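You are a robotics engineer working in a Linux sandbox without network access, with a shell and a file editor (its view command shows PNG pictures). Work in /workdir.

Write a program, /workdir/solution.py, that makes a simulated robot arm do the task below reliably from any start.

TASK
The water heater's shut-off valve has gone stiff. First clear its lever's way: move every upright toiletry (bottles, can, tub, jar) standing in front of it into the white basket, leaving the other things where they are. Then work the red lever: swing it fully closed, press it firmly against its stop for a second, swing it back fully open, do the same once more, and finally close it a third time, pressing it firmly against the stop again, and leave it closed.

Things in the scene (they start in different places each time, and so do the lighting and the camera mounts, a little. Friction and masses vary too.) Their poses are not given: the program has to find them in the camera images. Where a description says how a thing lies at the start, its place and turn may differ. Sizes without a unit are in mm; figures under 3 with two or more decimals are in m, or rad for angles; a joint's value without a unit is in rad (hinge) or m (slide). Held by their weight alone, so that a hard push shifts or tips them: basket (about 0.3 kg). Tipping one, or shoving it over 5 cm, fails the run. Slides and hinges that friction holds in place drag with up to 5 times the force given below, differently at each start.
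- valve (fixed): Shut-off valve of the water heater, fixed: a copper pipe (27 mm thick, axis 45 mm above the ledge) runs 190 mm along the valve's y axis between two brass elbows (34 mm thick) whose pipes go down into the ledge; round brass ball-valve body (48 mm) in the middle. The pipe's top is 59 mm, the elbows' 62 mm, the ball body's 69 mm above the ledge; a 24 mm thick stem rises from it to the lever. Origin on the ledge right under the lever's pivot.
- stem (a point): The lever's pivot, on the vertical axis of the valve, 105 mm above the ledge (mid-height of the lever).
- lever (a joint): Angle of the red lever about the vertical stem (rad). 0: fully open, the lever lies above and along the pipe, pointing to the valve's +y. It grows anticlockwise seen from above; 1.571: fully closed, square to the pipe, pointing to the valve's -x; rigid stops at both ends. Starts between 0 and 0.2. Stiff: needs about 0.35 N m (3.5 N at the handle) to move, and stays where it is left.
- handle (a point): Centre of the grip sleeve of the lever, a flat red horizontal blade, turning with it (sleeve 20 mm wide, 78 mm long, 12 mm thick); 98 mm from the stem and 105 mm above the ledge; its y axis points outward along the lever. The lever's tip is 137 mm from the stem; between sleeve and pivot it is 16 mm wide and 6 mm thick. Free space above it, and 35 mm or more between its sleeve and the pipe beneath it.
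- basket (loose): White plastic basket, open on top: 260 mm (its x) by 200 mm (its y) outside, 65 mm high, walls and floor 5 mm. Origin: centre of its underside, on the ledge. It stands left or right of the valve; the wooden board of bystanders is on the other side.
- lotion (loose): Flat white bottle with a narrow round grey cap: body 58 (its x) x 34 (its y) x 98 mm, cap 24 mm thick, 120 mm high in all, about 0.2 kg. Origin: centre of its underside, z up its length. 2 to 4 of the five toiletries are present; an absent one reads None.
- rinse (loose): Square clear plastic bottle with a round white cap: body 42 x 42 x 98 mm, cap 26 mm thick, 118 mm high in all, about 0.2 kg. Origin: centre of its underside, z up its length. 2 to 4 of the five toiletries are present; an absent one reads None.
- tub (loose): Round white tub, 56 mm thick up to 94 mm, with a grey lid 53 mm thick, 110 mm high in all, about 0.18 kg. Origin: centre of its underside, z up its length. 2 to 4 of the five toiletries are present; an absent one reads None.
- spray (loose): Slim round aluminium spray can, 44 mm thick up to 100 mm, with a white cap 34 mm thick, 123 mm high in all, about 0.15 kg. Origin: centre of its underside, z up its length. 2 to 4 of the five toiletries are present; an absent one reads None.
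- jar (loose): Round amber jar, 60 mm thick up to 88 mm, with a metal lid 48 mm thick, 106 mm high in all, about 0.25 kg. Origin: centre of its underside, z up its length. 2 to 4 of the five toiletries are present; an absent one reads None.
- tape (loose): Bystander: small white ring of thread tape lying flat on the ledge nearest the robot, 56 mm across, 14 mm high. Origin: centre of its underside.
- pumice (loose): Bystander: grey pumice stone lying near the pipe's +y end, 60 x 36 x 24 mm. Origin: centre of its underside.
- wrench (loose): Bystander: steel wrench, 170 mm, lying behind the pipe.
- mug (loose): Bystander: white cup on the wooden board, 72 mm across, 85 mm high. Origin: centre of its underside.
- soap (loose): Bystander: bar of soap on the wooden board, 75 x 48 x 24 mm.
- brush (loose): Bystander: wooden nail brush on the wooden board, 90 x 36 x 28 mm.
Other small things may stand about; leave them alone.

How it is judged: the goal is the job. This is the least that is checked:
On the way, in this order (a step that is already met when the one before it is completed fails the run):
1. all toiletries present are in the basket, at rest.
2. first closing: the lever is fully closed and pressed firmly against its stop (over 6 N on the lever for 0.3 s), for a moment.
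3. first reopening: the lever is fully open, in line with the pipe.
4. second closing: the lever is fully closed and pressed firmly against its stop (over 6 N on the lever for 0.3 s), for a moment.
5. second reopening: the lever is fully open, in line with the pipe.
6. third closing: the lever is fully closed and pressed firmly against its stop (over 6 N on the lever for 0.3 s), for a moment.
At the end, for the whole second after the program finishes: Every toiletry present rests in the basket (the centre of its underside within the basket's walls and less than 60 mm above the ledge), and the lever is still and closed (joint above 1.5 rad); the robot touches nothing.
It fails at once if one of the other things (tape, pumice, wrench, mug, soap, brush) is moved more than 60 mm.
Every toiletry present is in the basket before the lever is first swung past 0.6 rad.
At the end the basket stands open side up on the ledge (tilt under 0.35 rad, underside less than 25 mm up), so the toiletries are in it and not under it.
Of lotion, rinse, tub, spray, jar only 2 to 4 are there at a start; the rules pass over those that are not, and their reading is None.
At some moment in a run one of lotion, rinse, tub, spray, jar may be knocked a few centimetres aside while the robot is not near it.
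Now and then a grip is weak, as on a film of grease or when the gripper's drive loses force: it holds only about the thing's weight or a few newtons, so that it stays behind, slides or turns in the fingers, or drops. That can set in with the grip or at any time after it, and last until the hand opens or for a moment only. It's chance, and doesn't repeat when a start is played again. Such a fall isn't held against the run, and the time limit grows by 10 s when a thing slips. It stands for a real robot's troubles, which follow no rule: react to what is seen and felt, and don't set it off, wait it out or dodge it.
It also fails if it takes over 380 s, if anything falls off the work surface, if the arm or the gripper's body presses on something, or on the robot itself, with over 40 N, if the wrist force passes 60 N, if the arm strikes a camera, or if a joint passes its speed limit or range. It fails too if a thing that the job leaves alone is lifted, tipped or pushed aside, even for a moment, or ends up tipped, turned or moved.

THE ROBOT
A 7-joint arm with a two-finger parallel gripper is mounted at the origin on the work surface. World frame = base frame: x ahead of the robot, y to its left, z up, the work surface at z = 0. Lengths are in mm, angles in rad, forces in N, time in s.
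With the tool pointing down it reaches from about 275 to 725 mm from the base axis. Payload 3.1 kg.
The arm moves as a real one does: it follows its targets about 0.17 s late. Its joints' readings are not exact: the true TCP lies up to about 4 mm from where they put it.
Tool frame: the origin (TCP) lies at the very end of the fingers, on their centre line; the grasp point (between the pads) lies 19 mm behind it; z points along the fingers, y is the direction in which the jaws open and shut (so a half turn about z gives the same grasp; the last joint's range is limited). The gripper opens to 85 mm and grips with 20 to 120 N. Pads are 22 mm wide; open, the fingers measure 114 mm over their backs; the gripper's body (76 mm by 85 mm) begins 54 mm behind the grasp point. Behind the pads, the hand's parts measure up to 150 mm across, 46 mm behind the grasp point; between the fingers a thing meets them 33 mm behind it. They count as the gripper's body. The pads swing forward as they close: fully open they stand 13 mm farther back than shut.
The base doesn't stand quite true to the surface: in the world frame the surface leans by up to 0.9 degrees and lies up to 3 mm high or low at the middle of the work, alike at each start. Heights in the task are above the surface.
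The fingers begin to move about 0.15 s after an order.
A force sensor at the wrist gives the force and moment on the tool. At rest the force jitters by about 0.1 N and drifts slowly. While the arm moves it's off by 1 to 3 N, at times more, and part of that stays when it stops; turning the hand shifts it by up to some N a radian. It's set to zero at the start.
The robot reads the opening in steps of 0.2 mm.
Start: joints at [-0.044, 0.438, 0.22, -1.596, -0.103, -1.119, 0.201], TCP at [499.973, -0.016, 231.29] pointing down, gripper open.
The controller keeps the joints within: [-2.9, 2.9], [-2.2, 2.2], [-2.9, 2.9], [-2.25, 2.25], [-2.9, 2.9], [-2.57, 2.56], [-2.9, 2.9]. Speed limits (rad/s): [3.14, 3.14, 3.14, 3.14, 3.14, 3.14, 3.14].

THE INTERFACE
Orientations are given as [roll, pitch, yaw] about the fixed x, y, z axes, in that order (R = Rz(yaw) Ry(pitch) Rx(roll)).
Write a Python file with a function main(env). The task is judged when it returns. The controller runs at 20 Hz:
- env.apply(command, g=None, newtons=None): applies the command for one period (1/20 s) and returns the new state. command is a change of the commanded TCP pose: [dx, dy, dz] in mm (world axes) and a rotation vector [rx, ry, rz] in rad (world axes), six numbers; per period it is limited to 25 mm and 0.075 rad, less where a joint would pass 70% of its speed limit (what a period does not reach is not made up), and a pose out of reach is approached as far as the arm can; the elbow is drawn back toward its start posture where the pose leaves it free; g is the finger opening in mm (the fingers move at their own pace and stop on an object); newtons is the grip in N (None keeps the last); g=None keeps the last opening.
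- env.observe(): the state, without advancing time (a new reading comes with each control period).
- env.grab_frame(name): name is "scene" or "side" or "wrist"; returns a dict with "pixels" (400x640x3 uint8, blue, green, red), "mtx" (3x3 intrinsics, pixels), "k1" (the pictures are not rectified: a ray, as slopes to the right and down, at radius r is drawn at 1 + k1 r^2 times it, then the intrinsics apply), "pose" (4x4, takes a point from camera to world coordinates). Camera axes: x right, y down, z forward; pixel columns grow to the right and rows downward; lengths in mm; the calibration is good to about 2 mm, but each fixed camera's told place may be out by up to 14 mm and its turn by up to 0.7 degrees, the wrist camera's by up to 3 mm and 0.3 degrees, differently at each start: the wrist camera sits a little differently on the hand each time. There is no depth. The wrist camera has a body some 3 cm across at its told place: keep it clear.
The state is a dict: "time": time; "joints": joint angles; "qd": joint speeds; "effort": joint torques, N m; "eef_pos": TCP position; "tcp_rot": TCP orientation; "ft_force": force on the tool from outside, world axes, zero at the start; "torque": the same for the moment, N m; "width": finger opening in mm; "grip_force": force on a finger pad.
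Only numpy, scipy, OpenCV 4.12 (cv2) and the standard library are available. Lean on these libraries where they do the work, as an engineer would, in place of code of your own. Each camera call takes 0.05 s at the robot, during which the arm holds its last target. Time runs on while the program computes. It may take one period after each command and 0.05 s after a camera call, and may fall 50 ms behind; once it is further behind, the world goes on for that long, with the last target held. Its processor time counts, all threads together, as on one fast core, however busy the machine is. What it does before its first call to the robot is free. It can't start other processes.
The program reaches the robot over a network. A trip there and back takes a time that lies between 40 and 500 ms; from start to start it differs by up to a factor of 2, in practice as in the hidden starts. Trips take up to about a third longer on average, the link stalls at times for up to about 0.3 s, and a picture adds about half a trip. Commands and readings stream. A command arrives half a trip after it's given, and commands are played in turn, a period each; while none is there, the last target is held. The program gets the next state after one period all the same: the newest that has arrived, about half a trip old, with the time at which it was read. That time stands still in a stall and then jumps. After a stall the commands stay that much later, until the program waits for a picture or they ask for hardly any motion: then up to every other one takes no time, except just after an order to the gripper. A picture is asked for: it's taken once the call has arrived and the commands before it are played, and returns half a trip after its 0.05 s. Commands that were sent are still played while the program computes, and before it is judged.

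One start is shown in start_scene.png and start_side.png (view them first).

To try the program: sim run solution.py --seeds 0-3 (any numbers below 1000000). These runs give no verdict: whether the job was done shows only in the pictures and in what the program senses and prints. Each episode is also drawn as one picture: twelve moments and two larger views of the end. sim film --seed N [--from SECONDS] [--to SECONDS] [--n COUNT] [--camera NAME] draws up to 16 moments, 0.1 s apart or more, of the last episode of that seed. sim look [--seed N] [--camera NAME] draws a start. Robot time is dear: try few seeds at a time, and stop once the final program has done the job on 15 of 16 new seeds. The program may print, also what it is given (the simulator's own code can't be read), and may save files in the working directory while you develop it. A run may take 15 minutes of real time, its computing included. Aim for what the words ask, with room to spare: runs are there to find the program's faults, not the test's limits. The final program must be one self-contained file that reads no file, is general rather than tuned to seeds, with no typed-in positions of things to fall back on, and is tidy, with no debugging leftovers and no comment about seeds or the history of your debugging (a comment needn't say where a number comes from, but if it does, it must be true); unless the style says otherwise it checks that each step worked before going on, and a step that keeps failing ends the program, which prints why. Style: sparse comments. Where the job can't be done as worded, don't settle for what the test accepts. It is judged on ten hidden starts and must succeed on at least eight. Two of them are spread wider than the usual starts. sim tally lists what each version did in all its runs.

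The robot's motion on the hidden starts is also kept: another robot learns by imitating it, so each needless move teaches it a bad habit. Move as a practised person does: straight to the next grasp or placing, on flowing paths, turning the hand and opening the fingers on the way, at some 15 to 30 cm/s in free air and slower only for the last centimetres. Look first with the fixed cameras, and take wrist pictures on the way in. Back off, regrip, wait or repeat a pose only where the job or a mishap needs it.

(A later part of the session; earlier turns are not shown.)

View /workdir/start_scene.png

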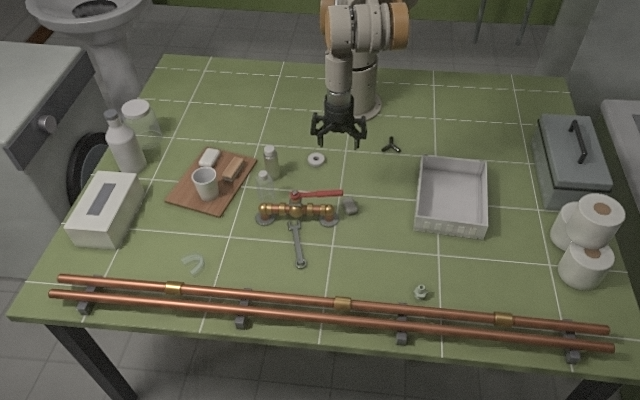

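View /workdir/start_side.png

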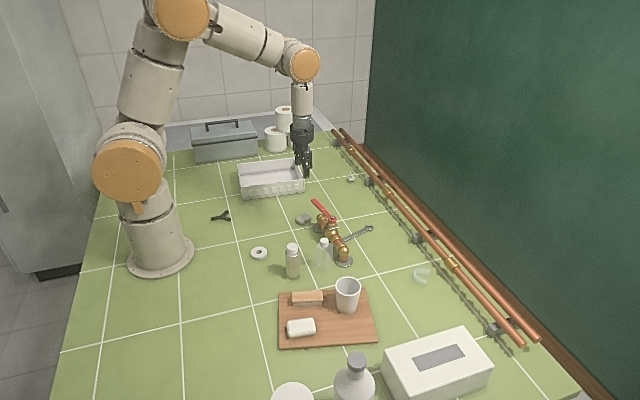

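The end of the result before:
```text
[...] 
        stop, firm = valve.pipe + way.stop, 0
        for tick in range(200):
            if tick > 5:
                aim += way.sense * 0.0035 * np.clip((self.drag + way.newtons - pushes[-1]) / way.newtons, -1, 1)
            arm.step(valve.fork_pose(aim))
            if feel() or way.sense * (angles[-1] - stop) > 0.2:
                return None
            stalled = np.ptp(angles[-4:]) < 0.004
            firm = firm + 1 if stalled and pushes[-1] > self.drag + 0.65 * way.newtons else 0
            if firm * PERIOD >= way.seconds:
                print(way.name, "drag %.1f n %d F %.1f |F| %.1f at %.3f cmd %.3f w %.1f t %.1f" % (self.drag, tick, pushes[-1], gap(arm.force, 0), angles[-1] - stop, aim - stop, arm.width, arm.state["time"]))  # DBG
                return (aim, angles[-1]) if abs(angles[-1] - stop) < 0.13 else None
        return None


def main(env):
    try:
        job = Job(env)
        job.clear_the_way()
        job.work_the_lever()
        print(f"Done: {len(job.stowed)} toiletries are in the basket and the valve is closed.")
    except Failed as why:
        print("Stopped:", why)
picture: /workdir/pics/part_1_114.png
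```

View /workdir/pics/part_1_114.png

```bash
cd /workdir && sim film --seed 114 --from 17 --to 20.1 --n 16 --camera wrist; sim film --seed 114 --from 18.5 --to 20.1 --n 9 --camera scene; sed -n 340,715p debug_version.py
```

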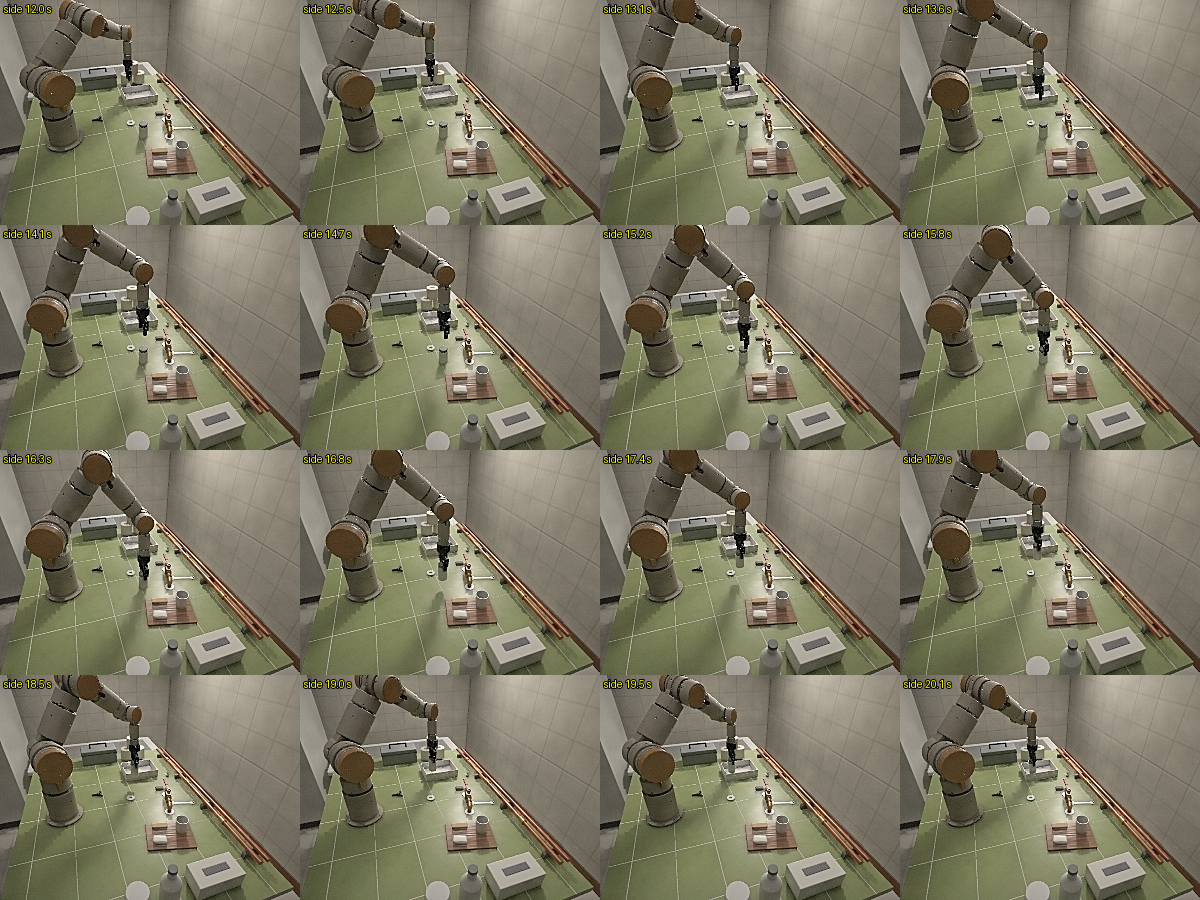

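```text
picture: /workdir/pics/part_2_114.png
picture: /workdir/pics/part_3_114.png
        q = b + (c - b) * min(radius / gap(c, b), 0.9 if i == len(corners) - 2 else 0.5)
        curve.append((1 - t) ** 2 * p + 2 * t * (1 - t) * b + t ** 2 * q)
    curve = np.vstack(curve + [points[-1]])
    along = np.r_[0, np.cumsum(gap(curve[1:], curve[:-1]))]
    s = np.linspace(0, along[-1], int(along[-1]) + 40)
    return np.column_stack([np.interp(s, along, c) for c in curve.T])


def timed(poses, speed, accel=700.0, turn_rate=1.2):
    """The poses of a path resampled to one a period, from rest to rest, within the speed given for each."""
    arm = 60.0
    scaled = poses * [1, 1, 1, arm]
    ds = np.maximum(gap(scaled[1:], scaled[:-1]), 1e-6)
    s = np.r_[0, np.cumsum(ds)]
    heading = np.gradient(scaled, s, axis=0)
    bend = np.linalg.norm(np.gradient(heading, s, axis=0), axis=1)
    v2 = np.minimum(speed, turn_rate * arm / (np.abs(heading[:, 3]) + 1e-6)) ** 2
    v2 = np.minimum(v2, 1.3 * accel / (bend + 1e-6))
    v2[[0, -1]] = 0
    ramp = 2 * accel * s
    rising = np.minimum.accumulate(v2 - ramp) + ramp
    falling = np.minimum.accumulate((v2 + ramp)[::-1])[::-1] - ramp
    v = np.sqrt(np.minimum(rising, falling).clip(0))
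    t = np.r_[0, np.cumsum(2 * ds / (v[1:] + v[:-1] + 1e-3))]
    ticks = np.linspace(0, t[-1], int(t[-1] / PERIOD) + 2)[1:]
    return np.column_stack([np.interp(ticks, t, c) for c in poses.T])


class Arm:
    def __init__(self, env):
        self.env, self.state = env, env.observe()
        self.pose = np.array([*START_TCP, 0.0])
        self.order = (None, None)

    @property
    def tcp(self):
        return np.array(self.state["eef_pos"])

    @property
    def force(self):
        return np.array(self.state["ft_force"])

    @property
    def width(self):
        return self.state["width"]

    @property
    def gripping(self):
        return self.state["grip_force"] > 0.5 * GRIP_N

    def fingers(self, opening, newtons=GRIP_N):
        """The order goes out with the next step."""
        self.order = (min(float(opening), 85.0), newtons)

    def step(self, pose):
        dx, dy, dz, dyaw = pose - self.pose
        self.state = self.env.apply([dx, dy, dz, 0, 0, dyaw], *self.order)
        self.pose, self.order = np.array(pose), (None, None)

    def play(self, poses, stop=None, opening=None):
        """False if stop() broke the motion off. The fingers go to `opening` once they are above everything."""
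        for pose in poses:
            if opening and pose[2] > CLEAR_Z:
                self.fingers(opening)
                opening = None
            self.step(pose)
            if stop and stop():
                return False
        return True

    def wait(self, seconds, stop=None):
        return self.play([self.pose] * round(seconds / PERIOD), stop)

    def move(self, *points, yaw=None, speed=260.0, landing=(0, 0), stop=None, opening=None):
        """Flow through the points, turning on the way. `landing` is the length and speed of a slow last stretch."""
        path = rounded([self.pose[:3], *np.array(points, float)])
        left = np.linspace(gap(path[1:], path[:-1]).sum(), 0, len(path))
        u = np.clip((left[0] - left) / max(left[0] - landing[0] - 30, left[0] / 2, 1e-3), 0, 1)
        turn = 0 if yaw is None else yaw - self.pose[3]
        poses = np.column_stack([path, self.pose[3] + turn * u * u * (3 - 2 * u)])
        return self.play(timed(poses, np.where(left < landing[0], landing[1], speed)), stop, opening)

    def bumped(self, newtons=12.0):
        """A stop test for a force that wasn't there before."""
        before = self.force
        return lambda: gap(self.force, before) > newtons

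    def resync(self):
        """Takes over the measured pose if the arm has come to rest short of the commanded one."""
        def error():
            return np.append(self.tcp - self.pose[:3], wrap(self.state["tcp_rot"][2] - self.pose[3]))

        def arrived():
            return gap(error() * [1, 1, 1, 100], 0) < 8

        self.state = self.env.observe()
        if not arrived() and self.wait(1.0, arrived):
            self.pose = self.pose + error()


# ---------------------------------------------------------------- the things

@dataclass(eq=False)
class Toiletry:
    kind: Kind
    xy: np.ndarray
    axis: float = None  # direction from base to cap while it lies; None while it stands
    across: float = None  # its width as it lies
    tries: int = 0
    dropped: bool = False
    handled: bool = False  # once gripped, it is known to be real and its kind is sure

    @property
    def grip(self):
        return self.kind.grip if self.axis is None else self.across

    @property
    def grip_z(self):
        return self.kind.grip_z if self.axis is None else max(9.0, self.tall - 44)

    @property
    def tall(self):
        return self.kind.height if self.axis is None else self.kind.width + self.kind.depth - self.across

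    def body(self):
        k = self.kind
        if self.axis is None:
            return np.array([(*self.xy, k.reach, k.shoulder), (*self.xy, k.cap / 2, k.height)])
        inset = self.across / 2 - 6
        ends = np.outer(np.array([inset, k.height - inset]) - k.shoulder / 2, unit(self.axis))
        return posts(*(self.xy + ends), self.across / 2 + 1, self.tall)


@dataclass(eq=False)
class Mug:
    xy: np.ndarray

    def body(self):
        return np.array([(*self.xy, MUG_RADIUS + 5, MUG_TOP)])


@dataclass
class Basket:
    centre: np.ndarray
    yaw: float

    def depth_inside(self, xy):
        """How far the points lie inside the walls' outer faces; negative outside."""
        return (BASKET_HALF - np.abs((xy - self.centre) @ rot(self.yaw))).min(axis=-1)

    def body(self):
        half = BASKET_HALF - BASKET_WALL / 2
        corners = box(-half[0], half[0], half[1]) @ rot(self.yaw).T + self.centre
        return np.vstack([posts(corners[i - 1], corners[i], 3, BASKET_TOP) for i in range(4)])


@dataclass
class Valve:
    pivot: np.ndarray
    pipe: float  # direction of the open lever
    lever: float

    def body(self):
        return np.vstack([posts(self.pivot - 95 * unit(self.pipe), self.pivot + 95 * unit(self.pipe), 20, 66),
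                          posts(self.pivot, self.pivot + (LEVER_TIP - 8) * unit(self.lever), 12, LEVER_Z + 6),
                          (*self.pivot, 24, LEVER_Z + 15)])

    def fork_pose(self, angle):
        return np.array([*(self.pivot + FORK_RADIUS * unit(angle)), FORK_Z, angle - np.pi])


class Front:
    """The patch of ledge in front of the valve, with what the cameras have shown of caps standing on it."""

    def __init__(self, valve, basket):
        ahead = valve.pipe + np.pi / 2
        middle = valve.pivot + FRONT_MIDDLE * unit(ahead)
        self.grid = Grid(middle, np.abs(rot(ahead)) @ FRONT_HALF + 15, 1.5)
        self.open = (np.abs((self.grid.xy - middle) @ rot(ahead)) < FRONT_HALF).all(axis=-1)
        self.open &= basket.depth_inside(self.grid.xy) < -15
        self.near, self.far = dict.fromkeys(KINDS, 0.4), {}

    def see_near(self, view, kinds):
        for kind in kinds:
            score = cap_score(view, self.grid, kind)
            self.near[kind] = np.where(np.isnan(score), self.near[kind], score)

    def see_far(self, views, kinds):
        for kind in kinds:
            scores = [cap_score(view, self.grid, kind, slack=4.5) for view in views]
            self.far[kind] = np.nan_to_num(scores, nan=0.12).prod(axis=0)

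    def account_for(self, xy, radius=50):
        self.open &= gap(self.grid.xy, xy) > radius

    def best(self, kinds):
        """(score, place, kind) of the likeliest new cap. Low things that mimic one don't line up across the cameras."""
        return self.grid.best(kinds, lambda k: (self.near[k] ** 2 * self.far[k]) ** 0.25 * self.open)


def within_reach(xy):
    return unit(bearing(xy)) * np.clip(gap(xy, 0), NEAREST, REACH)


def look_alikes(kind):
    """The kinds that are gripped the same way; only the measured grip tells them apart for sure."""
    return [k for k in KINDS if k.grip_z == kind.grip_z]


# ---------------------------------------------------------------- the job

class Job:
    def __init__(self, env):
        self.env, self.arm = env, Arm(env)
        self.waiting, self.stowed = [], []
        self.drag = 12.0  # of the lever, until a swing has measured it
        self.survey()

    def wrist(self):
        return View(self.env.grab_frame("wrist"))

    def fixed(self):
        return [View(self.env.grab_frame(name), shift) for name, shift in self.shifts.items()]

    def survey(self):
        frames = {name: self.env.grab_frame(name) for name in ("scene", "side")}
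        frame = self.env.grab_frame("wrist")
        self.view = wrist = View(frame)
        self.shifts = {name: camera_shift(View(f), wrist) for name, f in frames.items()}
        self.first_views = views = [View(f, self.shifts[name]) for name, f in frames.items()]

        state, tool = self.env.observe(), np.eye(4)
        tool[:3, :3] = Rotation.from_euler("xyz", state["tcp_rot"]).as_matrix()
        tool[:3, 3] = state["eef_pos"]
        self.camera_on_hand = np.diag([1, -1, -1, 1]) @ np.linalg.inv(tool) @ frame["pose"]

        work_area = Grid((0.75 * REACH, 0), (0.4 * REACH, 0.55 * REACH), 4)
        _, pivot, lever = fit_lever(views, work_area, np.pi / 2 + np.arange(-0.9, 1.1, 0.08))
        score, pivot, lever = fit_lever(views, Grid(pivot, 165, 2), lever + np.arange(-0.08, 0.09, 0.02))
        if score < 0.08:
            raise Failed("the red lever is not in sight")
        self.valve = Valve(pivot, fit_pipe(views[0], pivot, lever + np.arange(-0.3, 0.1, 0.01)), lever)

        _, centre, yaw = fit_basket(views, Grid(pivot - [100, 0], (380, 700), 7), np.arange(-1.57, 1.57, 0.08))
        score, centre, yaw = fit_basket(views, Grid(centre, 190, 2), yaw + np.arange(-0.08, 0.09, 0.02))
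        if score < 1.1:
            raise Failed("the basket is not in sight")
        self.basket = Basket(centre, yaw)

        grid = Grid(pivot - [100, 0], (260, 620), 3)
        away_from_basket = np.sign((pivot - centre) @ unit(self.valve.pipe)) * unit(self.valve.pipe)
        score, mug = fit_mug(views, grid, (grid.xy - pivot) @ away_from_basket > 130)
        self.bystanders = [Mug(mug)] if score > 0.82 else []

        self.front = Front(self.valve, self.basket)
        for thing in self.bystanders:
            self.front.account_for(thing.xy, MUG_RADIUS + 25)
        self.front.see_near(wrist, KINDS)
        self.front.see_far(views, KINDS)
        self.spot_toiletries(0.31)
        print("survey", self.valve.pivot.round(), round(self.valve.pipe - 1.571, 2), centre.round(), round(yaw, 2), round(score, 2))  # DBG

    def spot_toiletries(self, threshold):
        while len(self.waiting) + len(self.stowed) < len(KINDS):
            score, xy, kind = self.front.best(self.unclaimed_kinds())
            print("spot", kind.name, round(score, 2), xy.round(1))  # DBG
            if score < threshold:
                break
            self.waiting.append(Toiletry(kind, xy))
            self.front.account_for(xy)

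    def unclaimed_kinds(self):
        claimed = [item.kind for item in self.waiting + self.stowed if item.handled]
        return [kind for kind in KINDS if kind not in claimed]

    def obstacles(self, but=None):
        things = [self.valve, self.basket, *self.bystanders, *self.waiting, *self.stowed]
        return np.vstack([thing.body() for thing in things if thing is not but])

    def travel(self, xy, yaw, opening, z=HOVER_Z):
        """Up out from between things, then across to above the place."""
        here = self.arm.pose
        rise = [(*here[:2], z)] if here[2] < CLEAR_Z else []
        if not self.arm.move(*rise, (*xy, z), yaw=yaw, opening=opening, stop=self.arm.bumped(30)):
            raise Failed("the hand ran into something on its way")

    def let_go(self, opening):
        self.arm.fingers(opening)
        self.arm.wait(0.25)

    # ------------------------------------------------------------ toiletries

    def clear_the_way(self):
        while self.waiting:
            item = max(self.waiting, key=lambda t: (t.tries > 0, self.basket.depth_inside(t.xy)))
            item.tries += 1
            if item.tries > TRIES:
                raise Failed(f"the {item.kind.name} is still outside the basket after {TRIES} tries")
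            if not self.locate(item):
                self.waiting.remove(item)
            elif self.basket.depth_inside(item.xy) > 15 or (self.grasp(item) and self.stow(item)):
                self.waiting.remove(item)
                self.stowed.append(item)
            if not self.waiting:
                self.front.see_far(self.fixed(), self.unclaimed_kinds())
                self.spot_toiletries(0.28)
        if len(self.stowed) < 2:
            raise Failed(f"{len(self.stowed)} toiletries found, where there should be two or more")

    def locate(self, item):
        """Brings the hand above the item and updates it and its neighbours. False if there never was such a thing."""
        self.look_from_above(item)
        if not (self.find_standing(item) or self.search(item)):
            return False
        for other in self.waiting:
            if other is not item and gap(other.xy, item.xy) < 150:
                self.see_standing(other, margin=0.15)
            self.front.account_for(other.xy)
        self.front.see_near(self.view, self.unclaimed_kinds())
        self.spot_toiletries(0.35)
        self.arm.resync()
        return True

    def look_from_above(self, item):
        _, yaw, opening = self.grasp_plan(item)
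        self.travel(within_reach(item.xy), yaw, opening)
        self.view = self.wrist()

    def find_standing(self, item):
        """A cap seen off to one side must show again from straight above, which low things that mimic it don't."""
        expected = item.xy
        seen = self.see_at_rest(item, self.see_standing) if item.dropped else self.see_standing(item)
        if seen and gap(item.xy, expected) > 20:
            self.look_from_above(item)
            seen = self.see_standing(item, spread=7)
        if not seen:
            item.xy = expected
        return seen

    def see_at_rest(self, item, see):
        """Takes wrist pictures until see(item) finds it twice in one place; False once it is out of sight."""
        last = None
        for _ in range(15):
            if not see(item):
                break
            if last is not None and gap(item.xy, last) < (2.5 if item.axis is None else 5):
                return True
            last, self.view = item.xy, self.wrist()
        return False

    def see_standing(self, item, spread=70, margin=0.0):
        """Looks for the item's cap in the last wrist picture, up to a knock away from where it should be."""
        grid = Grid(item.xy, spread + 35, 1.1)
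        shift = gap(grid.xy, item.xy)
        prior = np.where(shift < 14, 1.0, 0.85) * (shift < spread)
        for other in self.bystanders + self.waiting + self.stowed:
            if other is not item:
                prior *= gap(grid.xy, other.xy) > (MUG_RADIUS + 18 if other in self.bystanders else 30)
        kinds = [item.kind] if item.handled else self.unclaimed_kinds()
        score, xy, kind = grid.best(kinds, lambda k: np.nan_to_num(cap_score(self.view, grid, k)) * prior)
        print("see", item.kind.name, kind.name, round(score, 2), (xy - item.xy).round(1), round(self.arm.state["time"], 1))  # DBG
        if score < kind.match + margin:
            return False
        item.kind, item.xy, item.axis = kind, xy, None
        return True

    def see_lying(self, item, allowed):
        kinds = [item.kind] if item.handled else look_alikes(item.kind)
        fits = {kind: fit_lying(self.view, kind, item.xy, allowed) for kind in kinds}
        kind = max(fits, key=lambda k: fits[k][0])
        print("lying", kind.name, fits[kind])  # DBG
        if fits[kind][0] < 0.38:
            return False
        item.kind, (_, item.xy, item.axis, item.across) = kind, fits[kind]
        return True
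```

View /workdir/pics/part_2_114.png

View /workdir/pics/part_3_114.png

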